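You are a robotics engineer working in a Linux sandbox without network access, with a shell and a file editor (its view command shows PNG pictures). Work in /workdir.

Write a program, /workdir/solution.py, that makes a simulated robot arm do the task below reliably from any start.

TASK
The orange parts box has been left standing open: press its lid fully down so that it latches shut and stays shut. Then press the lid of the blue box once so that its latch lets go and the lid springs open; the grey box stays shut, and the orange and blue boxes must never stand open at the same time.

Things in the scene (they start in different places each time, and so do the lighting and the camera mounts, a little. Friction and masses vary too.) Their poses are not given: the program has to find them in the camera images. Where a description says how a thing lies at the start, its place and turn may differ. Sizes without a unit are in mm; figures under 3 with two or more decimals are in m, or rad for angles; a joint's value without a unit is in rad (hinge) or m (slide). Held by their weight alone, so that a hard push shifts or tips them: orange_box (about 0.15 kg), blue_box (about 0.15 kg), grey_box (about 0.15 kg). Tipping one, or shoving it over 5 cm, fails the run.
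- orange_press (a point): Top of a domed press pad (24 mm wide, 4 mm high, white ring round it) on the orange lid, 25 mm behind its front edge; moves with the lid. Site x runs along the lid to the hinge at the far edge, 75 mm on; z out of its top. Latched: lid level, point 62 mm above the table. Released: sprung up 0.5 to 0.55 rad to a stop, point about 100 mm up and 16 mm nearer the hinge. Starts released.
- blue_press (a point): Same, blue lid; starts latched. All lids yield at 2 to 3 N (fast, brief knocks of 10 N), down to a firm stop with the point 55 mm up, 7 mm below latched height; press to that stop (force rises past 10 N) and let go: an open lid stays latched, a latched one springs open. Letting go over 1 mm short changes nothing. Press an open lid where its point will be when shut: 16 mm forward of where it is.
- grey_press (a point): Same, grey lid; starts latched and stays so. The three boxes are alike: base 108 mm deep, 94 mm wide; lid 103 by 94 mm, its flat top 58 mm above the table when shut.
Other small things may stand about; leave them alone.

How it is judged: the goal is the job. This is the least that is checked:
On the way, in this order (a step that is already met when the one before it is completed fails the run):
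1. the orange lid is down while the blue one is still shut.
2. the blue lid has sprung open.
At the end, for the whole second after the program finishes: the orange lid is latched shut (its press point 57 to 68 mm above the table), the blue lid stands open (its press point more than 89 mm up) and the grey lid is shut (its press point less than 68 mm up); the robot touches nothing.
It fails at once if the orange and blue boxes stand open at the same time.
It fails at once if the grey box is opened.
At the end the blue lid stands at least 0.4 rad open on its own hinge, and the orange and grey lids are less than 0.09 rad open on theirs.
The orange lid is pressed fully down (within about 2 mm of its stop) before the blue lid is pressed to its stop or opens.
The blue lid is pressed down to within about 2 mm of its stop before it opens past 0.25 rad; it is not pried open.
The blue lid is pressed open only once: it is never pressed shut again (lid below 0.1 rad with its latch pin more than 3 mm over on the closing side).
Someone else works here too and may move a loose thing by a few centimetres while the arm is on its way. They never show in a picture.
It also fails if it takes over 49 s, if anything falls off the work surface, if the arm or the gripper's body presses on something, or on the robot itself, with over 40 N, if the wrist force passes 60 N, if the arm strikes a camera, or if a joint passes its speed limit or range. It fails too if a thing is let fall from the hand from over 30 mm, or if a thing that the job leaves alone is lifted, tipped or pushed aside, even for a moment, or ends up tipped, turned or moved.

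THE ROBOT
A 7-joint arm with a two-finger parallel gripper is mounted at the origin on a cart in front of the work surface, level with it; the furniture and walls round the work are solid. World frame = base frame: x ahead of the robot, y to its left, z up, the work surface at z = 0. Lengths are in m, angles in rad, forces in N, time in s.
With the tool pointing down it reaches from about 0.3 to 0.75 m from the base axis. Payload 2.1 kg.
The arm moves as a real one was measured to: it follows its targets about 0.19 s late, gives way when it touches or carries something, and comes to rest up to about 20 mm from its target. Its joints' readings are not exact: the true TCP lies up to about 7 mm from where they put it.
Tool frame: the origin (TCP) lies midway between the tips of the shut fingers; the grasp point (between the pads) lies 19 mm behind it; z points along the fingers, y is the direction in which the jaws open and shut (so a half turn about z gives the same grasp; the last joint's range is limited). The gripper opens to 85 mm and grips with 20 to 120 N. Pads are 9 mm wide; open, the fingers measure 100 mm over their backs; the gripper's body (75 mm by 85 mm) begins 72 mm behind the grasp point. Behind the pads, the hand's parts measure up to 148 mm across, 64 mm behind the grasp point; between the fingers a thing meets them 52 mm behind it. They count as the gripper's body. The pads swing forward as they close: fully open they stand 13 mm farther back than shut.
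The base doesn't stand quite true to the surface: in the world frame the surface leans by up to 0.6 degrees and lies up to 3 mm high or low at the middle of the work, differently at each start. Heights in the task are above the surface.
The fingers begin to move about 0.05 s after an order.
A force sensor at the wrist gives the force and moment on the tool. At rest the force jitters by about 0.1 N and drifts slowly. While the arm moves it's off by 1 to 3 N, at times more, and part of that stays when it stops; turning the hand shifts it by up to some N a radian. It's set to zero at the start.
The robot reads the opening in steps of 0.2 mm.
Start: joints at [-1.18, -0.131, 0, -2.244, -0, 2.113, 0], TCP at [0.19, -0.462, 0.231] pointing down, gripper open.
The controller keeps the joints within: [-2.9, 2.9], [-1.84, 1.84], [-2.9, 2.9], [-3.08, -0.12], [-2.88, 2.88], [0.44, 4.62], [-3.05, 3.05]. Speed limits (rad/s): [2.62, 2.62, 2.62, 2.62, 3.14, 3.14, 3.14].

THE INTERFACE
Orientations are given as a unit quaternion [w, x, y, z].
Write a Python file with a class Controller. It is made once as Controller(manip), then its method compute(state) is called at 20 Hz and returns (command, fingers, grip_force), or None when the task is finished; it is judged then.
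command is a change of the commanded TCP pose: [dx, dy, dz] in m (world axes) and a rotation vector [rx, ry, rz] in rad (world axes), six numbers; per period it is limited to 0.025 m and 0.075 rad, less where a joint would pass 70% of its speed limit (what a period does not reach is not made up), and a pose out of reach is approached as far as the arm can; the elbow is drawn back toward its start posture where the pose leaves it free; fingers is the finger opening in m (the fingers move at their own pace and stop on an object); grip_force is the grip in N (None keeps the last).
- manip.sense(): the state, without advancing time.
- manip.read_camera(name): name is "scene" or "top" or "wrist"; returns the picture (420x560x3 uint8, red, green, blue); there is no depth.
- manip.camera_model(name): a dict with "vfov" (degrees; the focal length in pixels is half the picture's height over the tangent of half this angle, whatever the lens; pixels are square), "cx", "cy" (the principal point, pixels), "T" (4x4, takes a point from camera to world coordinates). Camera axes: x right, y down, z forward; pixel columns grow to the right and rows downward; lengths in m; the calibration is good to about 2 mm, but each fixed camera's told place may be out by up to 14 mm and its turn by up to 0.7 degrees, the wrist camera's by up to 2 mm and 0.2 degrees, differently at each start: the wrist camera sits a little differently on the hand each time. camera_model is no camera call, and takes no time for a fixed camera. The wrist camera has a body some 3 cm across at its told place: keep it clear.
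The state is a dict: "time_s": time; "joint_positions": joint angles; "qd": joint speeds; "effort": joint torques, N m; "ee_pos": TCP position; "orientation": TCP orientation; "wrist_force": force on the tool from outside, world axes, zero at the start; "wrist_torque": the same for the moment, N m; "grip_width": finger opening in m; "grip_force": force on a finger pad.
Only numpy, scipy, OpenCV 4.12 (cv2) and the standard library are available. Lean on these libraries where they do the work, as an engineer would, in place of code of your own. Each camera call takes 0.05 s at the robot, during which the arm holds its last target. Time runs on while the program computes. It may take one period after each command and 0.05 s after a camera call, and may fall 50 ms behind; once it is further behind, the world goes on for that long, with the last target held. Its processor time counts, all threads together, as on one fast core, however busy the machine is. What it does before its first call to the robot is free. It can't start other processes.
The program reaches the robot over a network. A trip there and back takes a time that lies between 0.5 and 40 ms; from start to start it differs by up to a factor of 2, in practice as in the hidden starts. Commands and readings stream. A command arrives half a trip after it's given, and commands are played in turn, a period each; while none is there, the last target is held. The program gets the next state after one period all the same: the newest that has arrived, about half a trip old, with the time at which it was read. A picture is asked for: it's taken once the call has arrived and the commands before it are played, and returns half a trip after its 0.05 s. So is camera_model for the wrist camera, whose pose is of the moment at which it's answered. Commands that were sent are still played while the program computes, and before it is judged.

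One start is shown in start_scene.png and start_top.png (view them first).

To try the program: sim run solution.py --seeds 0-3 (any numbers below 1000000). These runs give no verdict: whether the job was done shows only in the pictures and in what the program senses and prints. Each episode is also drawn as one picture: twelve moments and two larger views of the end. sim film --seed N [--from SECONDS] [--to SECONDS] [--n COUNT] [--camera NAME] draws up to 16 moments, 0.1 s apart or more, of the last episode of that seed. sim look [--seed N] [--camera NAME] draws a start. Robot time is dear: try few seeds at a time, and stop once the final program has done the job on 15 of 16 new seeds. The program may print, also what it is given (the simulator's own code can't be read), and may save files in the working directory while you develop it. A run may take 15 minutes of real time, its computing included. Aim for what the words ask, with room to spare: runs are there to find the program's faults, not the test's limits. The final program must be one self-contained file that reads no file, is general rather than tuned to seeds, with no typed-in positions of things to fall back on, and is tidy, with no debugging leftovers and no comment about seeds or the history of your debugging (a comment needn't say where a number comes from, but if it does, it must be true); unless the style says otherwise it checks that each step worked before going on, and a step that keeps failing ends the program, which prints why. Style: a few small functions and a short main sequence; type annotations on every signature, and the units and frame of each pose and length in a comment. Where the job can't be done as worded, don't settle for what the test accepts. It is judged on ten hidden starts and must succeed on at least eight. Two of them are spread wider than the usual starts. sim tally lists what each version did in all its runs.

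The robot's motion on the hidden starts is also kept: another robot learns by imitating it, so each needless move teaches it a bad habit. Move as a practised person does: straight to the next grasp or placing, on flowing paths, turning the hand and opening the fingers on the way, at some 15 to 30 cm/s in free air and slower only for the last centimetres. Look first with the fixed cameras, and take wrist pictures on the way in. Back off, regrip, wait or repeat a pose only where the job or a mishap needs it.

View /workdir/start_scene.png

View /workdir/start_top.png

```bash
cd /workdir; ls -la; sim --help; sim run --help; sim look --help; sim film --help; nproc; python3 -V
```

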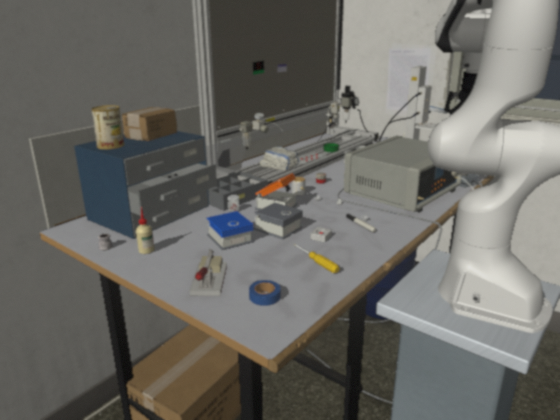

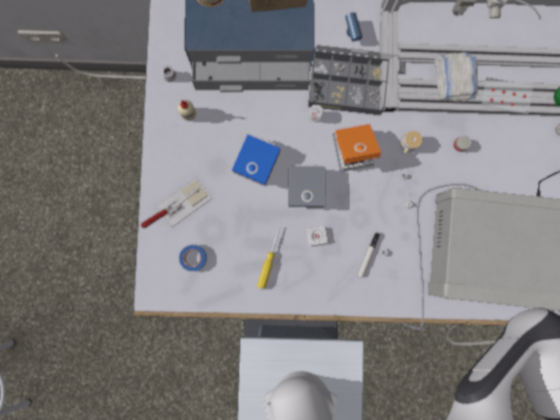

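```text
total 548
drwxr-xr-x  3 agent agent   4096 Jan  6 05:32 .
drwxr-xr-x 23 root  root    4096 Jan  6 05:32 ..
drwxr-xr-x  2 agent agent   4096 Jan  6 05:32 pics
-rw-r--r--  1 agent agent 280217 Jan  1  1970 start_scene.png
-rw-r--r--  1 agent agent 265310 Jan  1  1970 start_top.png
usage: sim [-h] {run,look,film,tally} ...

positional arguments:
  {run,look,film,tally}

options:
  -h, --help            show this help message and exit
usage: sim run [-h] [--seeds SEEDS] [--film] program

positional arguments:
  program

options:
  -h, --help     show this help message and exit
  --seeds SEEDS
  --film
usage: sim look [-h] [--seed SEED] [--camera CAMERA]

options:
  -h, --help       show this help message and exit
  --seed SEED
  --camera CAMERA
usage: sim film [-h] [--seed SEED] [--from START] [--to STOP] [--n N]
                [--camera CAMERA]

options:
  -h, --help       show this help message and exit
  --seed SEED
  --from START
  --to STOP
  --n N
  --camera CAMERA
4
Python 3.13.15
```

```bash
cd /workdir; for s in 1 2 3; do sim look --seed $s --camera top; done; sim look --seed 1 --camera wrist; sim look --seed 1; ls pics
cat > probe.py <<'E'
import numpy as np, cv2, pickle
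class Controller:
    def __init__(s, m):
        s.m=m
        d={'st':m.sense()}
        for c in ('top','scene','wrist'):
            d[c]=m.read_camera(c); d[c+'_m']=m.camera_model(c)
            print(c,d[c+'_m'])
        print(d['st'])
        import os,time
        print(os.getcwd())
        os.makedirs('dump',exist_ok=True)
        pickle.dump(d,open('dump/s_%d.pkl'%time.time_ns(),'wb'))
    def compute(s,st): return None
E
sim run probe.py --seeds 0-1; ls dump
```

```text
picture: /workdir/pics/look_1.png
picture: /workdir/pics/look_2.png
picture: /workdir/pics/look_3.png
picture: /workdir/pics/look_4.png
picture: /workdir/pics/look_5.png
look_1.png
look_2.png
look_3.png
look_4.png
look_5.png
seed 0: ran (1.48 s)
  peaks (forces smoothed over 0.04 s; joint_speed as a share of its limit): {'wrist_N': 0.08, 'joint_speed': 0.0}
  printed:
    top {'vfov': 42.692779676817096, 'cx': 277.4520205921548, 'cy': 210.06766357068932, 'T': array([[-0.00302263, -0.99511039,  0.09872277,  0.3744902 ],
           [-0.99998574,  0.00344257,  0.0040837 ,  0.10080089],
           [-0.00440359, -0.09870902, -0.9951066 ,  1.43124144],
           [ 0.        ,  0.        ,  0.        ,  1.        ]])}
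    scene {'vfov': 48.43390829577887, 'cx': 272.37113734635886, 'cy': 200.4705217500985, 'T': array([[-0.78643823, -0.21234736,  0.58002027, -0.2379284 ],
           [-0.61702287,  0.31302434, -0.72201007,  0.94125312],
           [-0.02824353, -0.92570209, -0.37719749,  0.56736093],
           [ 0.        ,  0.        ,  0.        ,  1.        ]])}
    wrist {'vfov': 55.37731235801716, 'cx': 281.330662077501, 'cy': 206.5293114658939, 'T': array([[ 9.24570272e-01,  3.68213316e-01,  9.79222413e-02,
             1.44280033e-01],
           [ 3.81010929e-01, -8.93043164e-01, -2.39383748e-01,
            -4.01775448e-01],
           [-6.95495299e-04,  2.58636541e-01, -9.65974459e-01,
             4.00376391e-01],
           [ 0.00000000e+00,  0.00000000e+00,  0.00000000e+00,
             1.00000000e+00]])}
    {'time_s': 0.0, 'joint_positions': array([-1.18002563e+00, -1.26478181e-01,  4.93871507e-05, -2.24321774e+00,
           -4.12359237e-07,  2.11264901e+00,  4.85481682e-05]), 'qd': array([-0.00075637, -0.00021875, -0.00061153,  0.00012108,  0.00074087,
            0.00049491, -0.00049304]), 'effort': array([-1.16789444e-01, -2.70749852e+01, -1.52223522e-01,  2.35826017e+01,
            6.86073456e-01,  2.52319474e+00, -2.55357939e-02]), 'ee_pos': array([ 0.19038716, -0.46209163,  0.22922451]), 'orientation': array([-0.00113512,  0.83093199, -0.55637024, -0.00170137]), 'wrist_force': array([0., 0., 0.]), 'wrist_torque': array([-0.00282651, -0.00182829, -0.00425151]), 'grip_force': 0.0, 'grip_width': 0.085358}
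    /workdir
seed 1: ran (1.49 s)
  peaks (forces smoothed over 0.04 s; joint_speed as a share of its limit): {'wrist_N': 0.06, 'joint_speed': 0.0}
  printed:
    top {'vfov': 42.692779676817096, 'cx': 277.4520205921548, 'cy': 210.06766357068932, 'T': array([[-1.89753959e-02, -9.97584130e-01,  6.68269304e-02,
             3.75864838e-01],
           [-9.99819773e-01,  1.88930731e-02, -1.86371301e-03,
             1.01872595e-01],
           [ 5.96644439e-04, -6.68502511e-02, -9.97762842e-01,
             1.41849667e+00],
           [ 0.00000000e+00,  0.00000000e+00,  0.00000000e+00,
             1.00000000e+00]])}
    scene {'vfov': 48.43390829577887, 'cx': 272.37113734635886, 'cy': 200.4705217500985, 'T': array([[-0.76178229, -0.24348185,  0.60033684, -0.2137803 ],
           [-0.64783218,  0.28788089, -0.70529289,  0.96542387],
           [-0.00109949, -0.92619716, -0.37703794,  0.56006216],
           [ 0.        ,  0.        ,  0.        ,  1.        ]])}
    wrist {'vfov': 55.37731235801716, 'cx': 281.330662077501, 'cy': 206.5293114658939, 'T': array([[ 9.24570151e-01,  3.68213361e-01,  9.79232217e-02,
             1.44278757e-01],
           [ 3.81011224e-01, -8.93042449e-01, -2.39385946e-01,
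            -4.01775175e-01],
           [-6.95510093e-04,  2.58638947e-01, -9.65973815e-01,
             4.00378272e-01],
           [ 0.00000000e+00,  0.00000000e+00,  0.00000000e+00,
             1.00000000e+00]])}
    {'time_s': 0.0, 'joint_positions': array([-1.17999456e+00, -1.26454270e-01,  5.85031785e-06, -2.24324896e+00,
            8.66408829e-06,  2.11272921e+00, -1.32184410e-05]), 'qd': array([-5.03772434e-04, -2.20750704e-04,  7.34760533e-04,  3.22689465e-05,
            4.70215897e-04,  6.19623952e-04,  1.05039467e-03]), 'effort': array([ 1.55527575e-01, -2.70731499e+01,  1.74959694e-01,  2.36449093e+01,
            7.52138262e-01,  2.54383079e+00, -2.67557265e-02]), 'ee_pos': array([ 0.19038695, -0.46210051,  0.22920523]), 'orientation': array([-0.00113371,  0.83094452, -0.55635157, -0.00168723]), 'wrist_force': array([0., 0., 0.]), 'wrist_torque': array([ 0.00419544, -0.00959896,  0.00283995]), 'grip_force': 0.0, 'grip_width': 0.085358}
    /workdir
2 run
s_1799213567958174179.pkl
s_1799213568664601305.pkl
```

```bash
cd /workdir; mv dump dump0; sim run probe.py --seeds 2-13 | grep -c ran; python3 -c "
import pickle,glob,cv2,numpy as np
fs=sorted(glob.glob('dump0/*'))+sorted(glob.glob('dump/*'))
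ims=[pickle.load(open(f,'rb')) for f in fs]
pickle.dump(ims,open('starts.pkl','wb'))
t=[d['top'][:,:,::-1] for d in ims[:12]]
cv2.imwrite('m_top.png',np.vstack([np.hstack(t[i:i+3]) for i in range(0,12,3)]))
t=[d['scene'][:,:,::-1] for d in ims[:6]]+[d['wrist'][:,:,::-1] for d in ims[:3]]
cv2.imwrite('m_sc.png',np.vstack([np.hstack(t[i:i+3]) for i in range(0,9,3)]))
"
```

View /workdir/m_top.png

View /workdir/m_sc.png

```text
12
```

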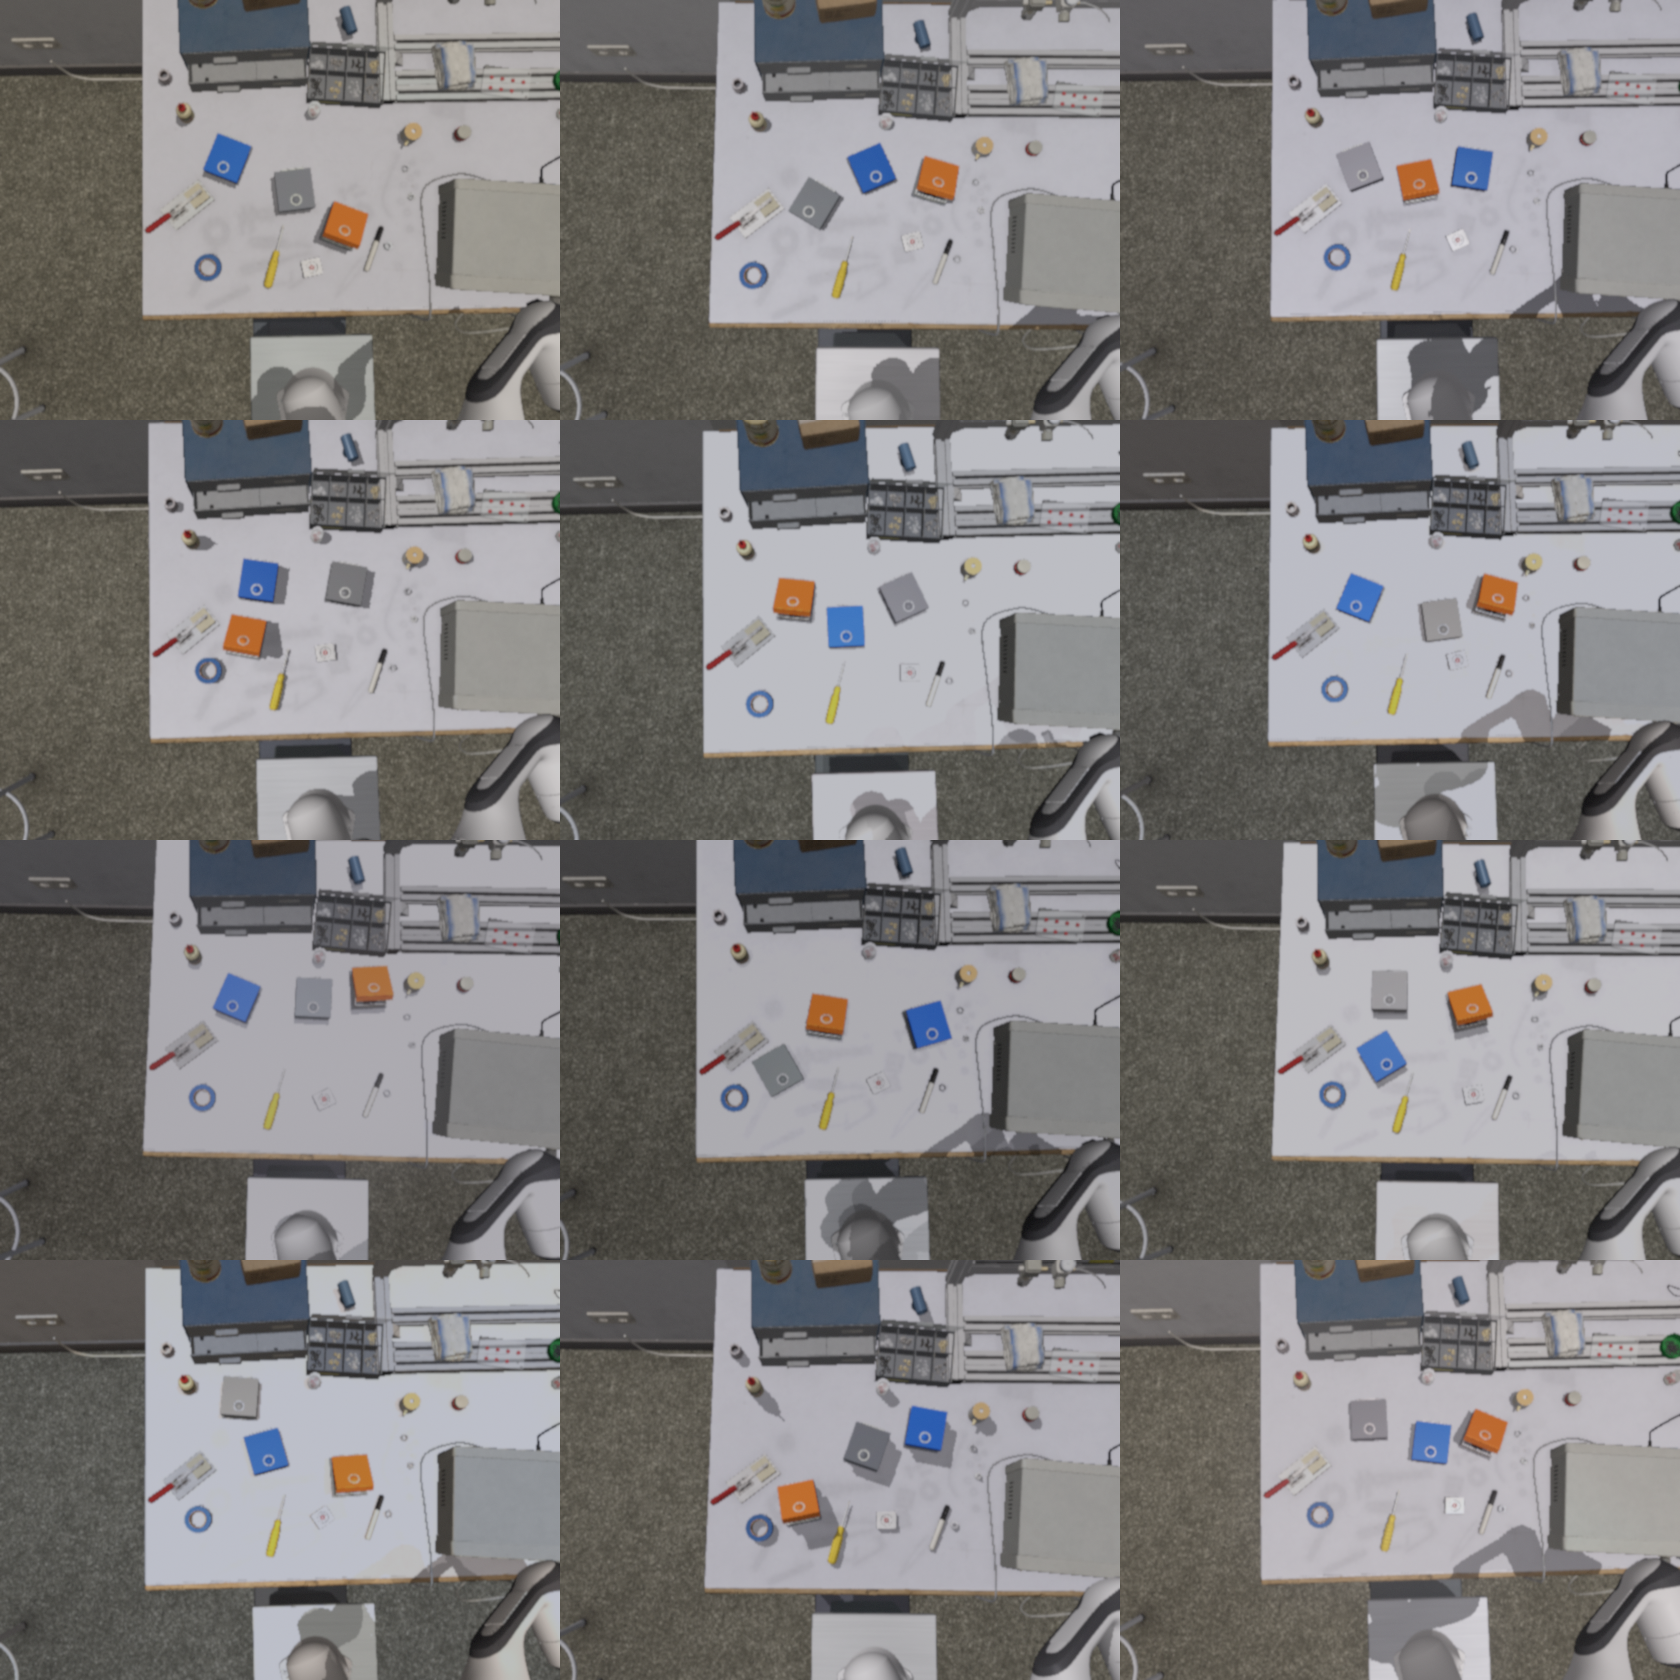

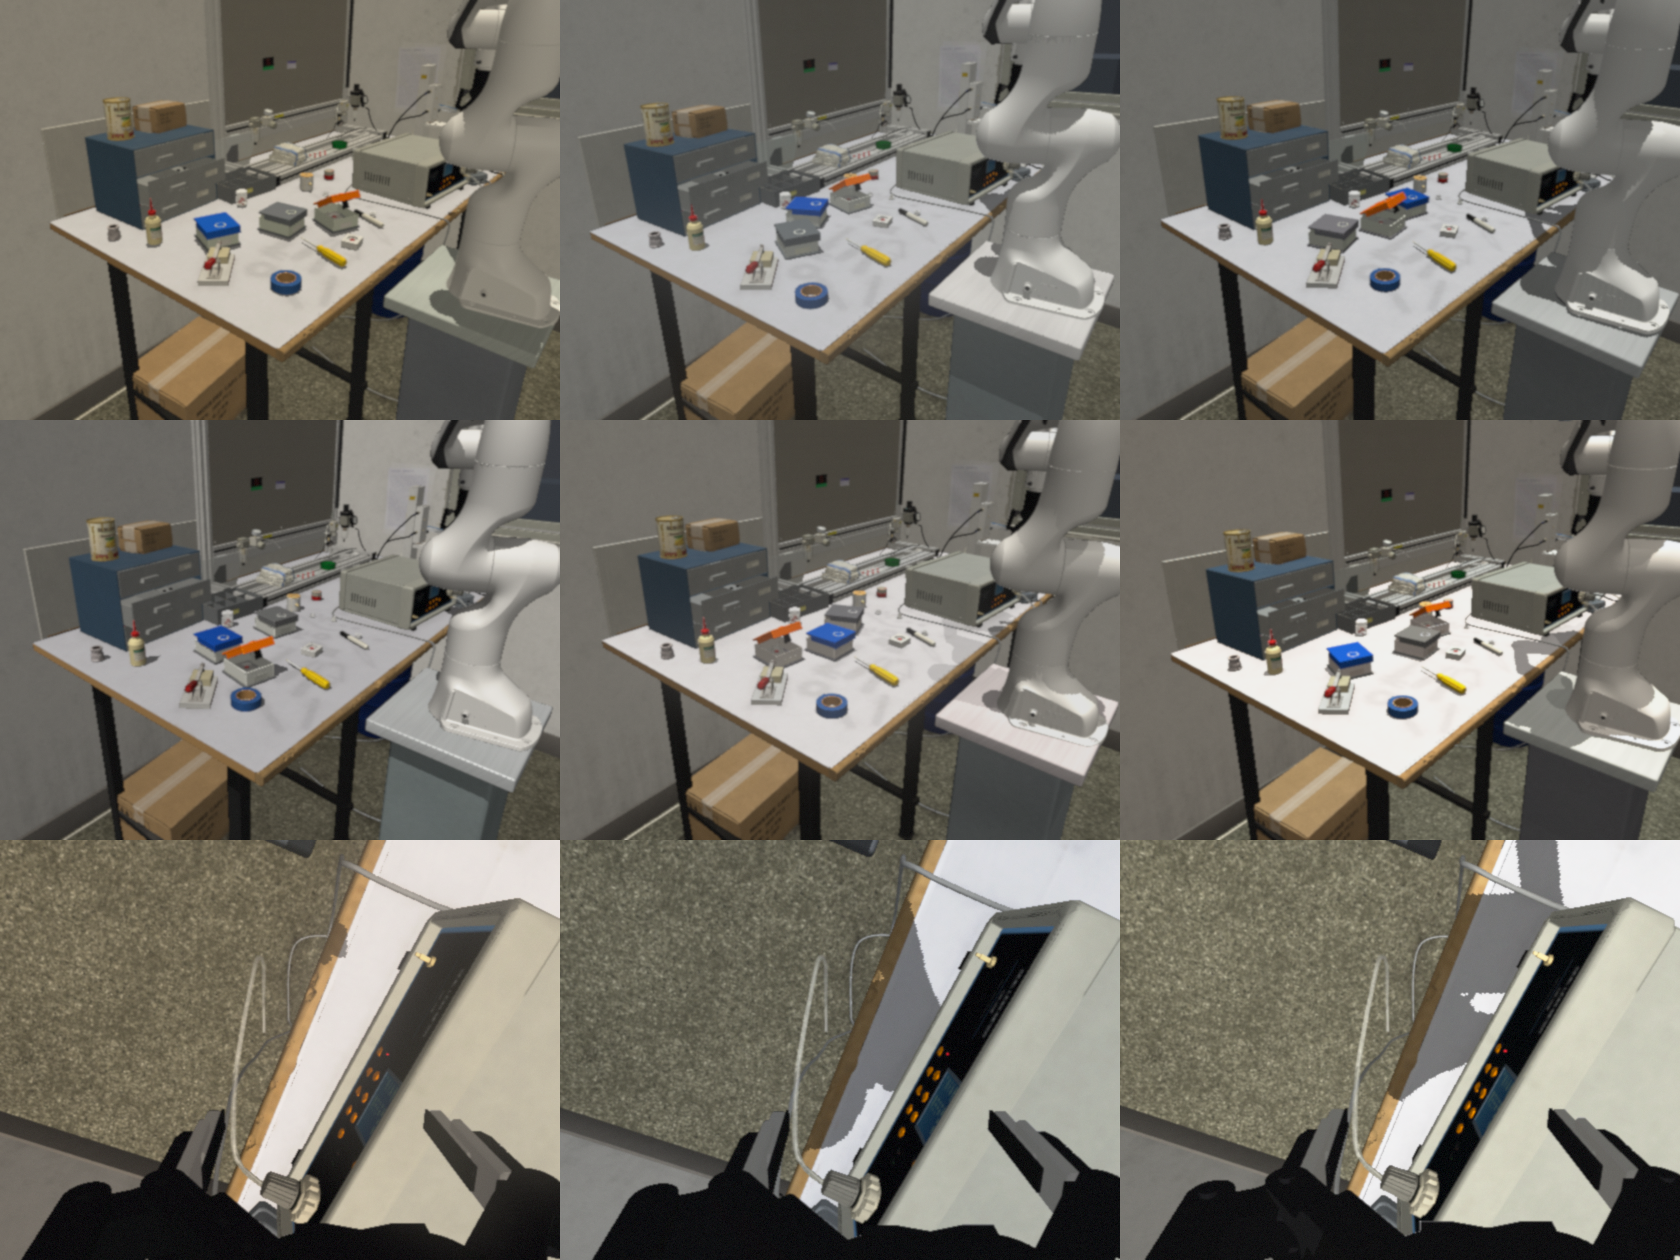

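```bash
cd /workdir; cat > a1.py <<'E'
import pickle,cv2,numpy as np
from scipy.spatial.transform import Rotation as R
S=pickle.load(open('starts.pkl','rb'))
def ray(m,uv):
    f=210/np.tan(np.radians(m['vfov'])/2); T=m['T']
    return T[:3,3],T[:3,:3]@np.array([(uv[0]-m['cx'])/f,(uv[1]-m['cy'])/f,1])
def tri(d,a,b):
    o1,d1=ray(d['top_m'],a);o2,d2=ray(d['scene_m'],b)
    t=np.linalg.lstsq(np.c_[d1,-d2],o2-o1,rcond=None)[0]
    return (o1+t[0]*d1).round(3),(o2+t[1]*d2).round(3)
d=S[0]
print('instr',tri(d,(452,180),(353,146)),tri(d,(449,288),(428,166)))
print('cab',tri(d,(179,55),(126,152)),tri(d,(309,53),(213,131)))
print('glue',tri(d,(182,109),(151,202)))
crops=[]
for d in S:
    st=d['st'];q=st['orientation'];Rm=R.from_quat(q,scalar_first=True).as_matrix()
    T=d['wrist_m']['T']; print((Rm.T@(T[:3,3]-st['ee_pos'])).round(4),R.from_matrix(Rm.T@T[:3,:3]).as_rotvec().round(4),d['wrist_m']['vfov'])
    hsv=cv2.cvtColor(d['top'],cv2.COLOR_RGB2HSV)
    for lo,hi in(((3,150,90),(20,255,255)),((100,120,100),(122,255,255))):
        m=cv2.inRange(hsv,lo,hi);n,l,s,c=cv2.connectedComponentsWithStats(m)
        o=np.argsort(-s[1:,4])[:3]+1;i=o[0]
        o1,d1=ray(d['top_m'],c[i])
        print('   ',s[o,4],np.median(hsv[l==i],0),(o1+d1*(0.07-o1[2])/d1[2]).round(3))
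        x,y=c[i].astype(int);crops.append(cv2.resize(d['top'][y-32:y+32,x-32:x+32,::-1],None,fx=4,fy=4,interpolation=cv2.INTER_CUBIC))
cv2.imwrite('m.png',np.vstack([np.hstack(crops[i:i+7]) for i in range(0,28,7)]))
E
python3 a1.py
```

View /workdir/m.png

```text
instr (array([ 0.524, -0.314,  0.157]), array([ 0.531, -0.309,  0.157])) (array([ 0.27 , -0.3  ,  0.147]), array([ 0.275, -0.298,  0.146]))
cab (array([0.815, 0.317, 0.219]), array([0.823, 0.328, 0.224])) (array([0.813, 0.021, 0.221]), array([0.82 , 0.027, 0.223]))
glue (array([0.718, 0.33 , 0.112]), array([0.723, 0.336, 0.114]))
[-0.074   0.0196 -0.1709] [-0.2091  0.208  -1.5609] 55.37731235801716
    [1189   27    3] [ 13. 195. 187.] [ 0.427 -0.069  0.07 ]
    [1253  132   31] [108. 179. 170.] [0.602 0.224 0.07 ]
[-0.074   0.0197 -0.1709] [-0.2091  0.2081 -1.5609] 55.37731235801716
    [1106   20    1] [ 13. 193. 184.] [ 0.592 -0.15   0.07 ]
    [1255  175   26] [109. 184. 166.] [0.62  0.021 0.07 ]
[-0.074   0.0197 -0.1709] [-0.2091  0.208  -1.5609] 55.37731235801716
    [1065   20] [ 12. 195. 184.] [0.564 0.035 0.07 ]
    [1205  155   25] [109. 163. 172.] [ 0.593 -0.106  0.07 ]
[-0.074   0.0197 -0.1709] [-0.209   0.208  -1.5608] 55.37731235801716
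    [1113   24    2] [ 13. 195. 184.] [0.487 0.18  0.07 ]
    [1186  152   24] [109. 174. 170.] [0.631 0.142 0.07 ]
[-0.074   0.0197 -0.1709] [-0.2091  0.208  -1.5608] 55.37731235801716
    [1103   15] [ 14. 193. 185.] [0.593 0.194 0.07 ]
    [1234  167   36] [107. 167. 192.] [0.516 0.067 0.07 ]
[-0.074   0.0197 -0.1709] [-0.2091  0.208  -1.5608] 55.37731235801716
    [1039   14] [ 13. 194. 185.] [ 0.582 -0.169  0.07 ]
    [1200  132   31] [108. 170. 192.] [0.584 0.185 0.07 ]
[-0.074   0.0196 -0.1709] [-0.209   0.208  -1.5609] 55.37731235801716
    [871   7] [ 14. 160. 169.] [ 0.669 -0.159  0.07 ]
    [1153   26   22] [110. 142. 174.] [0.62  0.191 0.07 ]
[-0.074   0.0196 -0.1709] [-0.2092  0.2081 -1.5609] 55.37731235801716
    [1122   20    4] [ 13. 198. 170.] [0.576 0.095 0.07 ]
    [1261  170   34] [109. 184. 168.] [ 0.549 -0.161  0.07 ]
[-0.0741  0.0197 -0.1708] [-0.209   0.2079 -1.5608] 55.37731235801716
    [1072   15    2] [ 14. 193. 187.] [ 0.625 -0.071  0.07 ]
    [1186  148   31] [108. 154. 185.] [0.491 0.158 0.07 ]
[-0.074   0.0196 -0.1708] [-0.209   0.2079 -1.561 ] 55.37731235801716
    [1111   22    4] [ 15. 192. 186.] [ 0.487 -0.112  0.07 ]
    [1186  116   31] [108. 166. 178.] [0.552 0.107 0.07 ]
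[-0.074   0.0197 -0.1709] [-0.2091  0.208  -1.5609] 55.37731235801716
    [1154   21] [ 13. 193. 191.] [0.419 0.194 0.07 ]
    [1278  163   30] [109. 191. 177.] [ 0.61  -0.127  0.07 ]
[-0.074   0.0197 -0.1709] [-0.2091  0.208  -1.5609] 55.37731235801716
    [1019   16] [ 12. 188. 189.] [ 0.583 -0.155  0.07 ]
    [1136   21] [109. 148. 187.] [ 0.56  -0.013  0.07 ]
[-0.074   0.0197 -0.1709] [-0.2091  0.208  -1.5609] 55.37731235801716
    [931  12] [ 12. 163. 187.] [ 0.673 -0.106  0.07 ]
    [1177   24] [109. 146. 183.] [0.603 0.059 0.07 ]
[-0.074   0.0197 -0.1709] [-0.2091  0.208  -1.561 ] 55.37731235801716
    [1086   18] [ 13. 193. 190.] [ 0.53 -0.15  0.07]
    [1167  145   29] [108. 166. 189.] [0.679 0.163 0.07 ]
```

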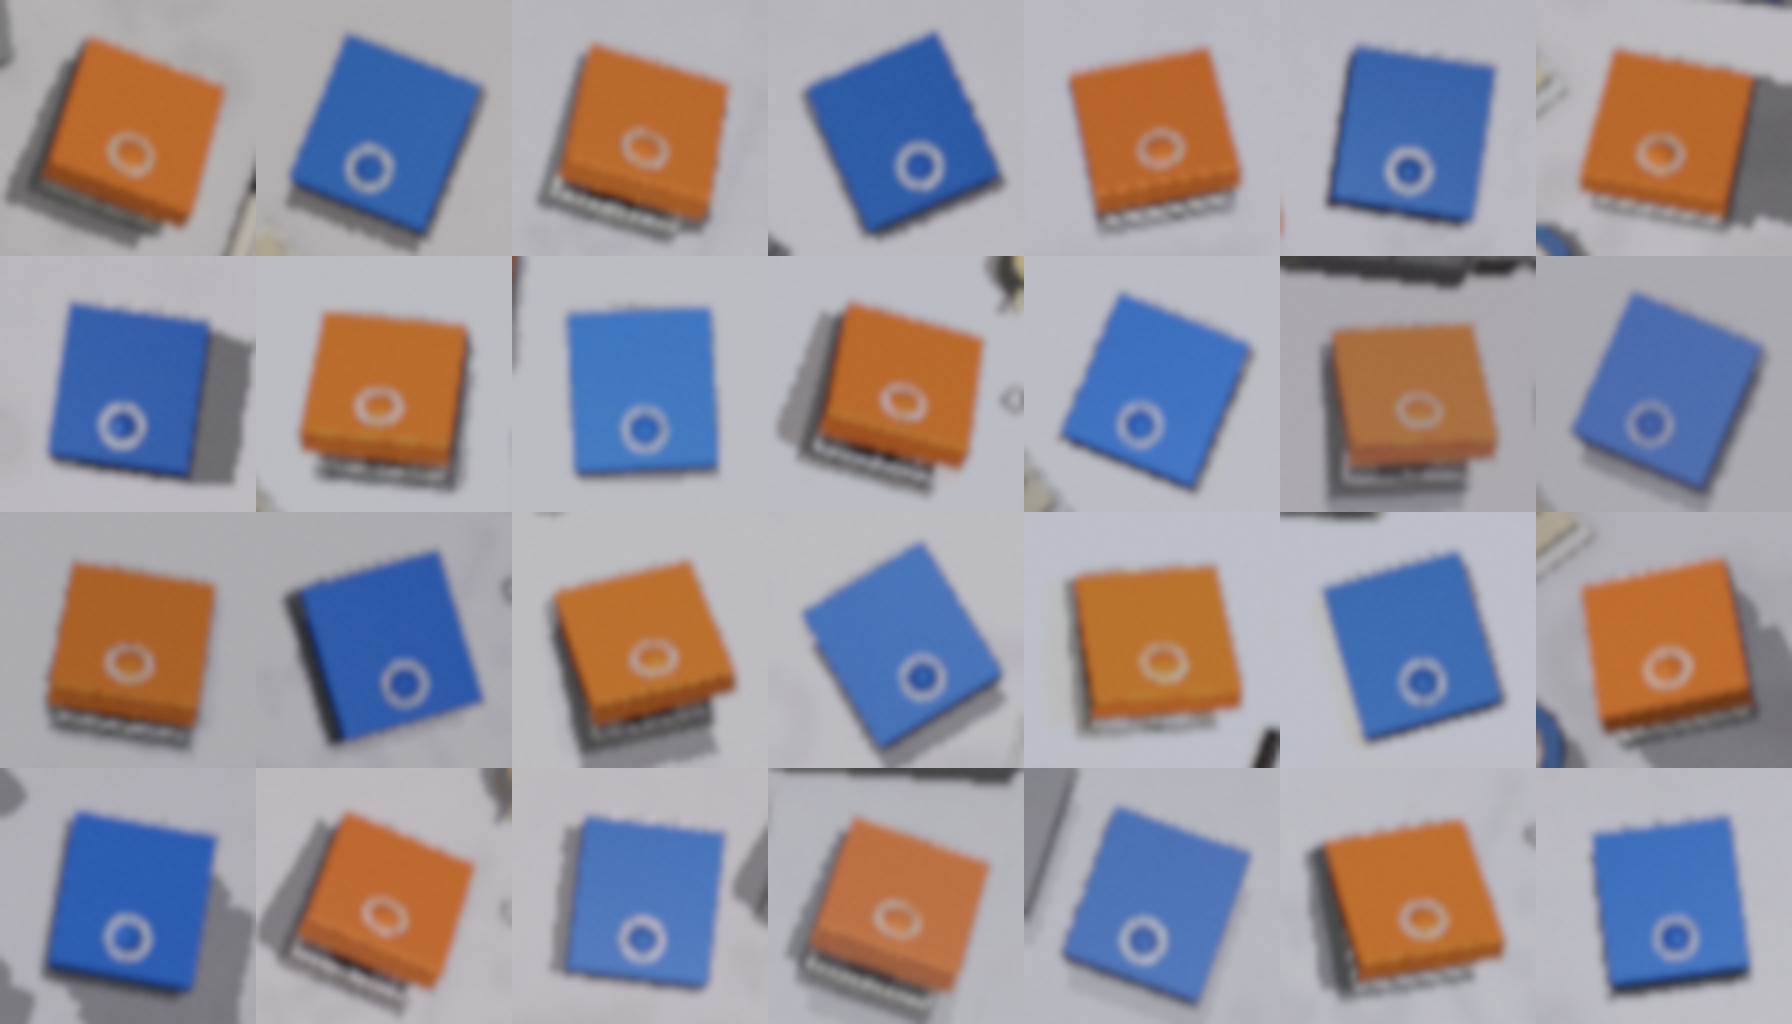

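```bash
cd /workdir; cat > exp1.py <<'E'
import numpy as np, cv2, pickle, time
from scipy.spatial.transform import Rotation as R
def ray(m,uv):
    f=210/np.tan(np.radians(m['vfov'])/2); T=m['T']
    return T[:3,3],T[:3,:3]@np.array([(uv[0]-m['cx'])/f,(uv[1]-m['cy'])/f,1])
def hit(m,uv,z):
    o,d=ray(m,uv); return o+d*(z-o[2])/d[2]
def find(img,m,lo,hi,z):
    hsv=cv2.cvtColor(img,cv2.COLOR_RGB2HSV)
    k=cv2.inRange(hsv,lo,hi); cs,_=cv2.findContours(k,cv2.RETR_EXTERNAL,cv2.CHAIN_APPROX_NONE)
    c=cv2.convexHull(max(cs,key=cv2.contourArea)); f=np.zeros_like(k); cv2.fillPoly(f,[c],255)
    e=cv2.erode(f,np.ones((5,5)))
    ring=np.argwhere((e>0)&(k==0)).mean(0)[::-1]; cen=np.argwhere(f>0).mean(0)[::-1]
    p=hit(m,ring,z); d=hit(m,cen,z)-p
    return p,np.arctan2(d[1],d[0])
class Controller:
    def __init__(s,m):
        s.m=m; s.log=[]; s.pics=[]; s.st=m.sense(); s.g=s.main()
    def pic(s,tag):
        t0=s.st['time_s']; im=s.m.read_camera('wrist'); a=s.m.sense(); mod=s.m.camera_model('wrist'); b=s.m.sense()
        s.pics.append(dict(tag=tag,img=im,t0=t0,a=a,b=b,m=mod))
    def go(s,p,yaw,T,pics=()):
        p0,y0=s.p.copy(),s.yaw; n=int(T*20)
        for i in range(1,n+1):
            u=i/n;u=u*u*(3-2*u); q=p0+(p-p0)*u; y=y0+(yaw-y0)*u
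            c=np.r_[q-s.p,0,0,y-s.yaw]; s.p,s.yaw=q,y
            yield c
            if i in pics: s.pic('mv')
    def wait(s,T):
        for i in range(int(T*20)): yield np.zeros(6)
    def main(s):
        s.top=s.m.read_camera('top'); s.tm=s.m.camera_model('top')
        s.p=s.st['ee_pos'].copy(); x=R.from_quat(s.st['orientation'],scalar_first=True).apply([1,0,0]); s.yaw=np.arctan2(x[1],x[0])
        po,yo=find(s.top,s.tm,(3,120,70),(20,255,255),.096); pb,yb=find(s.top,s.tm,(100,110,100),(122,255,255),.058)
        print(po,yo,pb,yb)
        po[:2]-=.014*np.array([np.cos(yo),np.sin(yo)])
        yield from s.go(np.r_[po[:2],.23],yo,2.8,(36,44,50))
        yield from s.wait(1); s.pic('o23')
        yield from s.go(np.r_[po[:2],.17],yo,.6); yield from s.wait(1); s.pic('o17')
        yield from s.go(np.r_[po[:2],.135],yo,.6); yield from s.wait(1); s.pic('o13')
        yield from s.go(np.r_[po[:2],.17],yo,.6)
        yield from s.go(np.r_[pb[:2],.17],yb,1.5,(15,22)); yield from s.wait(1); s.pic('b17')
        yield from s.go(np.r_[pb[:2],.10],yb,.6); yield from s.wait(1); s.pic('b10')
        while s.st['wrist_force'][2]<18 and s.p[2]>0.0:
            s.p[2]-=.001; yield np.array([0,0,-.001,0,0,0])
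        yield from s.wait(1); s.pic('bdown')
        yield from s.go(np.r_[pb[:2],.15],yb,1); yield from s.wait(1); s.pic('bup')
    def compute(s,st):
        s.st=st
        c=next(s.g,None)
        if c is None:
            pickle.dump(dict(log=s.log,pics=s.pics,top=s.top,tm=s.tm),open('dump/e_%d.pkl'%time.time_ns(),'wb')); return None
        s.log.append(np.r_[st['time_s'],s.p,st['ee_pos'],st['wrist_force'],s.yaw,st['orientation']])
        return c,0.0,40
E
rm dump/*; sim run exp1.py --seeds 0-2; python3 -c "import matplotlib; print(matplotlib.__version__)"
cat > a2.py <<'E'
import pickle,glob,cv2,numpy as np
D=[pickle.load(open(f,'rb')) for f in sorted(glob.glob('dump/e_*'))]
t=[p['img'][:,:,::-1] for p in D[0]['pics']]
cv2.imwrite('m.png',np.vstack([np.hstack(t[i:i+3]) for i in range(0,12,3)]))
for d in D:
  for p in d['pics']: print(p['tag'],p['t0'],p['a']['time_s'],p['b']['time_s'],p['a']['ee_pos'].round(4))
E
python3 a2.py
```

View /workdir/m.png

```text
seed 0: ran (20.63 s)
  peaks (forces smoothed over 0.04 s; joint_speed as a share of its limit): {'wrist_N': 20.83, 'joint_speed': 0.13}
  printed:
    [ 0.57682785 -0.14545328  0.096     ] 0.022345530730004275 [0.59842356 0.00747579 0.058     ] 0.4892837080006506
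seed 1: ran (21.25 s)
  peaks (forces smoothed over 0.04 s; joint_speed as a share of its limit): {'wrist_N': 20.75, 'joint_speed': 0.31}
  printed:
    [ 0.41123835 -0.06326995  0.096     ] -0.18804645558174643 [0.58038149 0.23626123 0.058     ] -0.4420424006547833
seed 2: ran (21.09 s)
  peaks (forces smoothed over 0.04 s; joint_speed as a share of its limit): {'wrist_N': 20.52, 'joint_speed': 0.25}; upsets: ['orange_box was moved 19 mm at 4.8 s']
  printed:
    [0.46988293 0.18473785 0.096     ] -0.394240715518025 [0.60760935 0.14921276 0.058     ] -0.25479508183488586
seed 0 drawn, picture: /workdir/pics/film_17_0.png
seed 1 drawn, picture: /workdir/pics/film_17_1.png
seed 2 drawn, picture: /workdir/pics/film_17_2.png
3 run
mv 1.8583 1.925 1.9333 [ 0.4222 -0.2542  0.2296]
mv 2.3333 2.4 2.4 [ 0.4926 -0.1955  0.2291]
mv 2.7 2.7583 2.7667 [ 0.5344 -0.1637  0.2275]
o23 4.0667 4.125 4.1333 [ 0.5626 -0.1445  0.2262]
o17 5.7333 5.8 5.8083 [ 0.5608 -0.1439  0.166 ]
o13 7.4083 7.475 7.475 [ 0.5602 -0.1449  0.1334]
mv 8.825 8.8833 8.8917 [ 0.5785 -0.0904  0.1643]
mv 9.2417 9.3 9.3083 [ 0.5863 -0.0367  0.167 ]
b17 10.7083 10.775 10.7833 [0.5968 0.0092 0.167 ]
b10 12.3833 12.45 12.45 [0.5948 0.0088 0.0945]
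bdown 17.2 17.2583 17.2667 [0.5954 0.0074 0.0556]
bup 19.2667 19.325 19.3333 [0.6021 0.0059 0.1472]
mv 1.8583 1.925 1.9333 [ 0.332  -0.2095  0.2273]
mv 2.3333 2.4 2.4083 [ 0.3659 -0.1333  0.2267]
mv 2.7083 2.775 2.7833 [ 0.3797 -0.0906  0.2267]
o23 4.0833 4.15 4.1583 [ 0.392  -0.0593  0.2278]
o17 5.7583 5.825 5.8333 [ 0.3938 -0.0591  0.1695]
o13 7.4333 7.5 7.5083 [ 0.3936 -0.0593  0.1356]
mv 8.8583 8.925 8.9333 [0.4585 0.0476 0.1743]
mv 9.2833 9.35 9.3583 [0.5189 0.1474 0.1729]
b17 10.7583 10.825 10.8333 [0.5807 0.2346 0.1657]
b10 12.4333 12.5 12.5083 [0.5781 0.2331 0.0939]
bdown 17.8083 17.875 17.8833 [0.5786 0.2342 0.0466]
bup 19.8833 19.9417 19.95 [0.5847 0.2357 0.1478]
mv 1.8583 1.925 1.9417 [ 0.3612 -0.0466  0.227 ]
mv 2.3417 2.4 2.4167 [0.3979 0.0687 0.2323]
mv 2.7167 2.775 2.7917 [0.4267 0.1395 0.231 ]
o23 4.0917 4.1583 4.1667 [0.4483 0.1871 0.2293]
o17 5.7667 5.8333 5.8417 [0.4529 0.1901 0.1686]
o13 7.4417 7.5083 7.5167 [0.4529 0.1899 0.1346]
mv 8.8667 8.9333 8.95 [0.5043 0.1768 0.1716]
mv 9.3 9.3667 9.3833 [0.5557 0.1645 0.1694]
b17 10.7833 10.8417 10.8583 [0.6058 0.1527 0.1668]
b10 12.4583 12.5167 12.5333 [0.6037 0.1521 0.0945]
bdown 17.6333 17.7 17.7083 [0.6044 0.1518 0.0513]
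bup 19.7083 19.775 19.7833 [0.6108 0.1531 0.1477]
Traceback (most recent call last):
  File "<string>", line 1, in <module>
    import matplotlib; print(matplotlib.__version__)
    ^^^^^^^^^^^^^^^^^
ModuleNotFoundError: No module named 'matplotlib'
```

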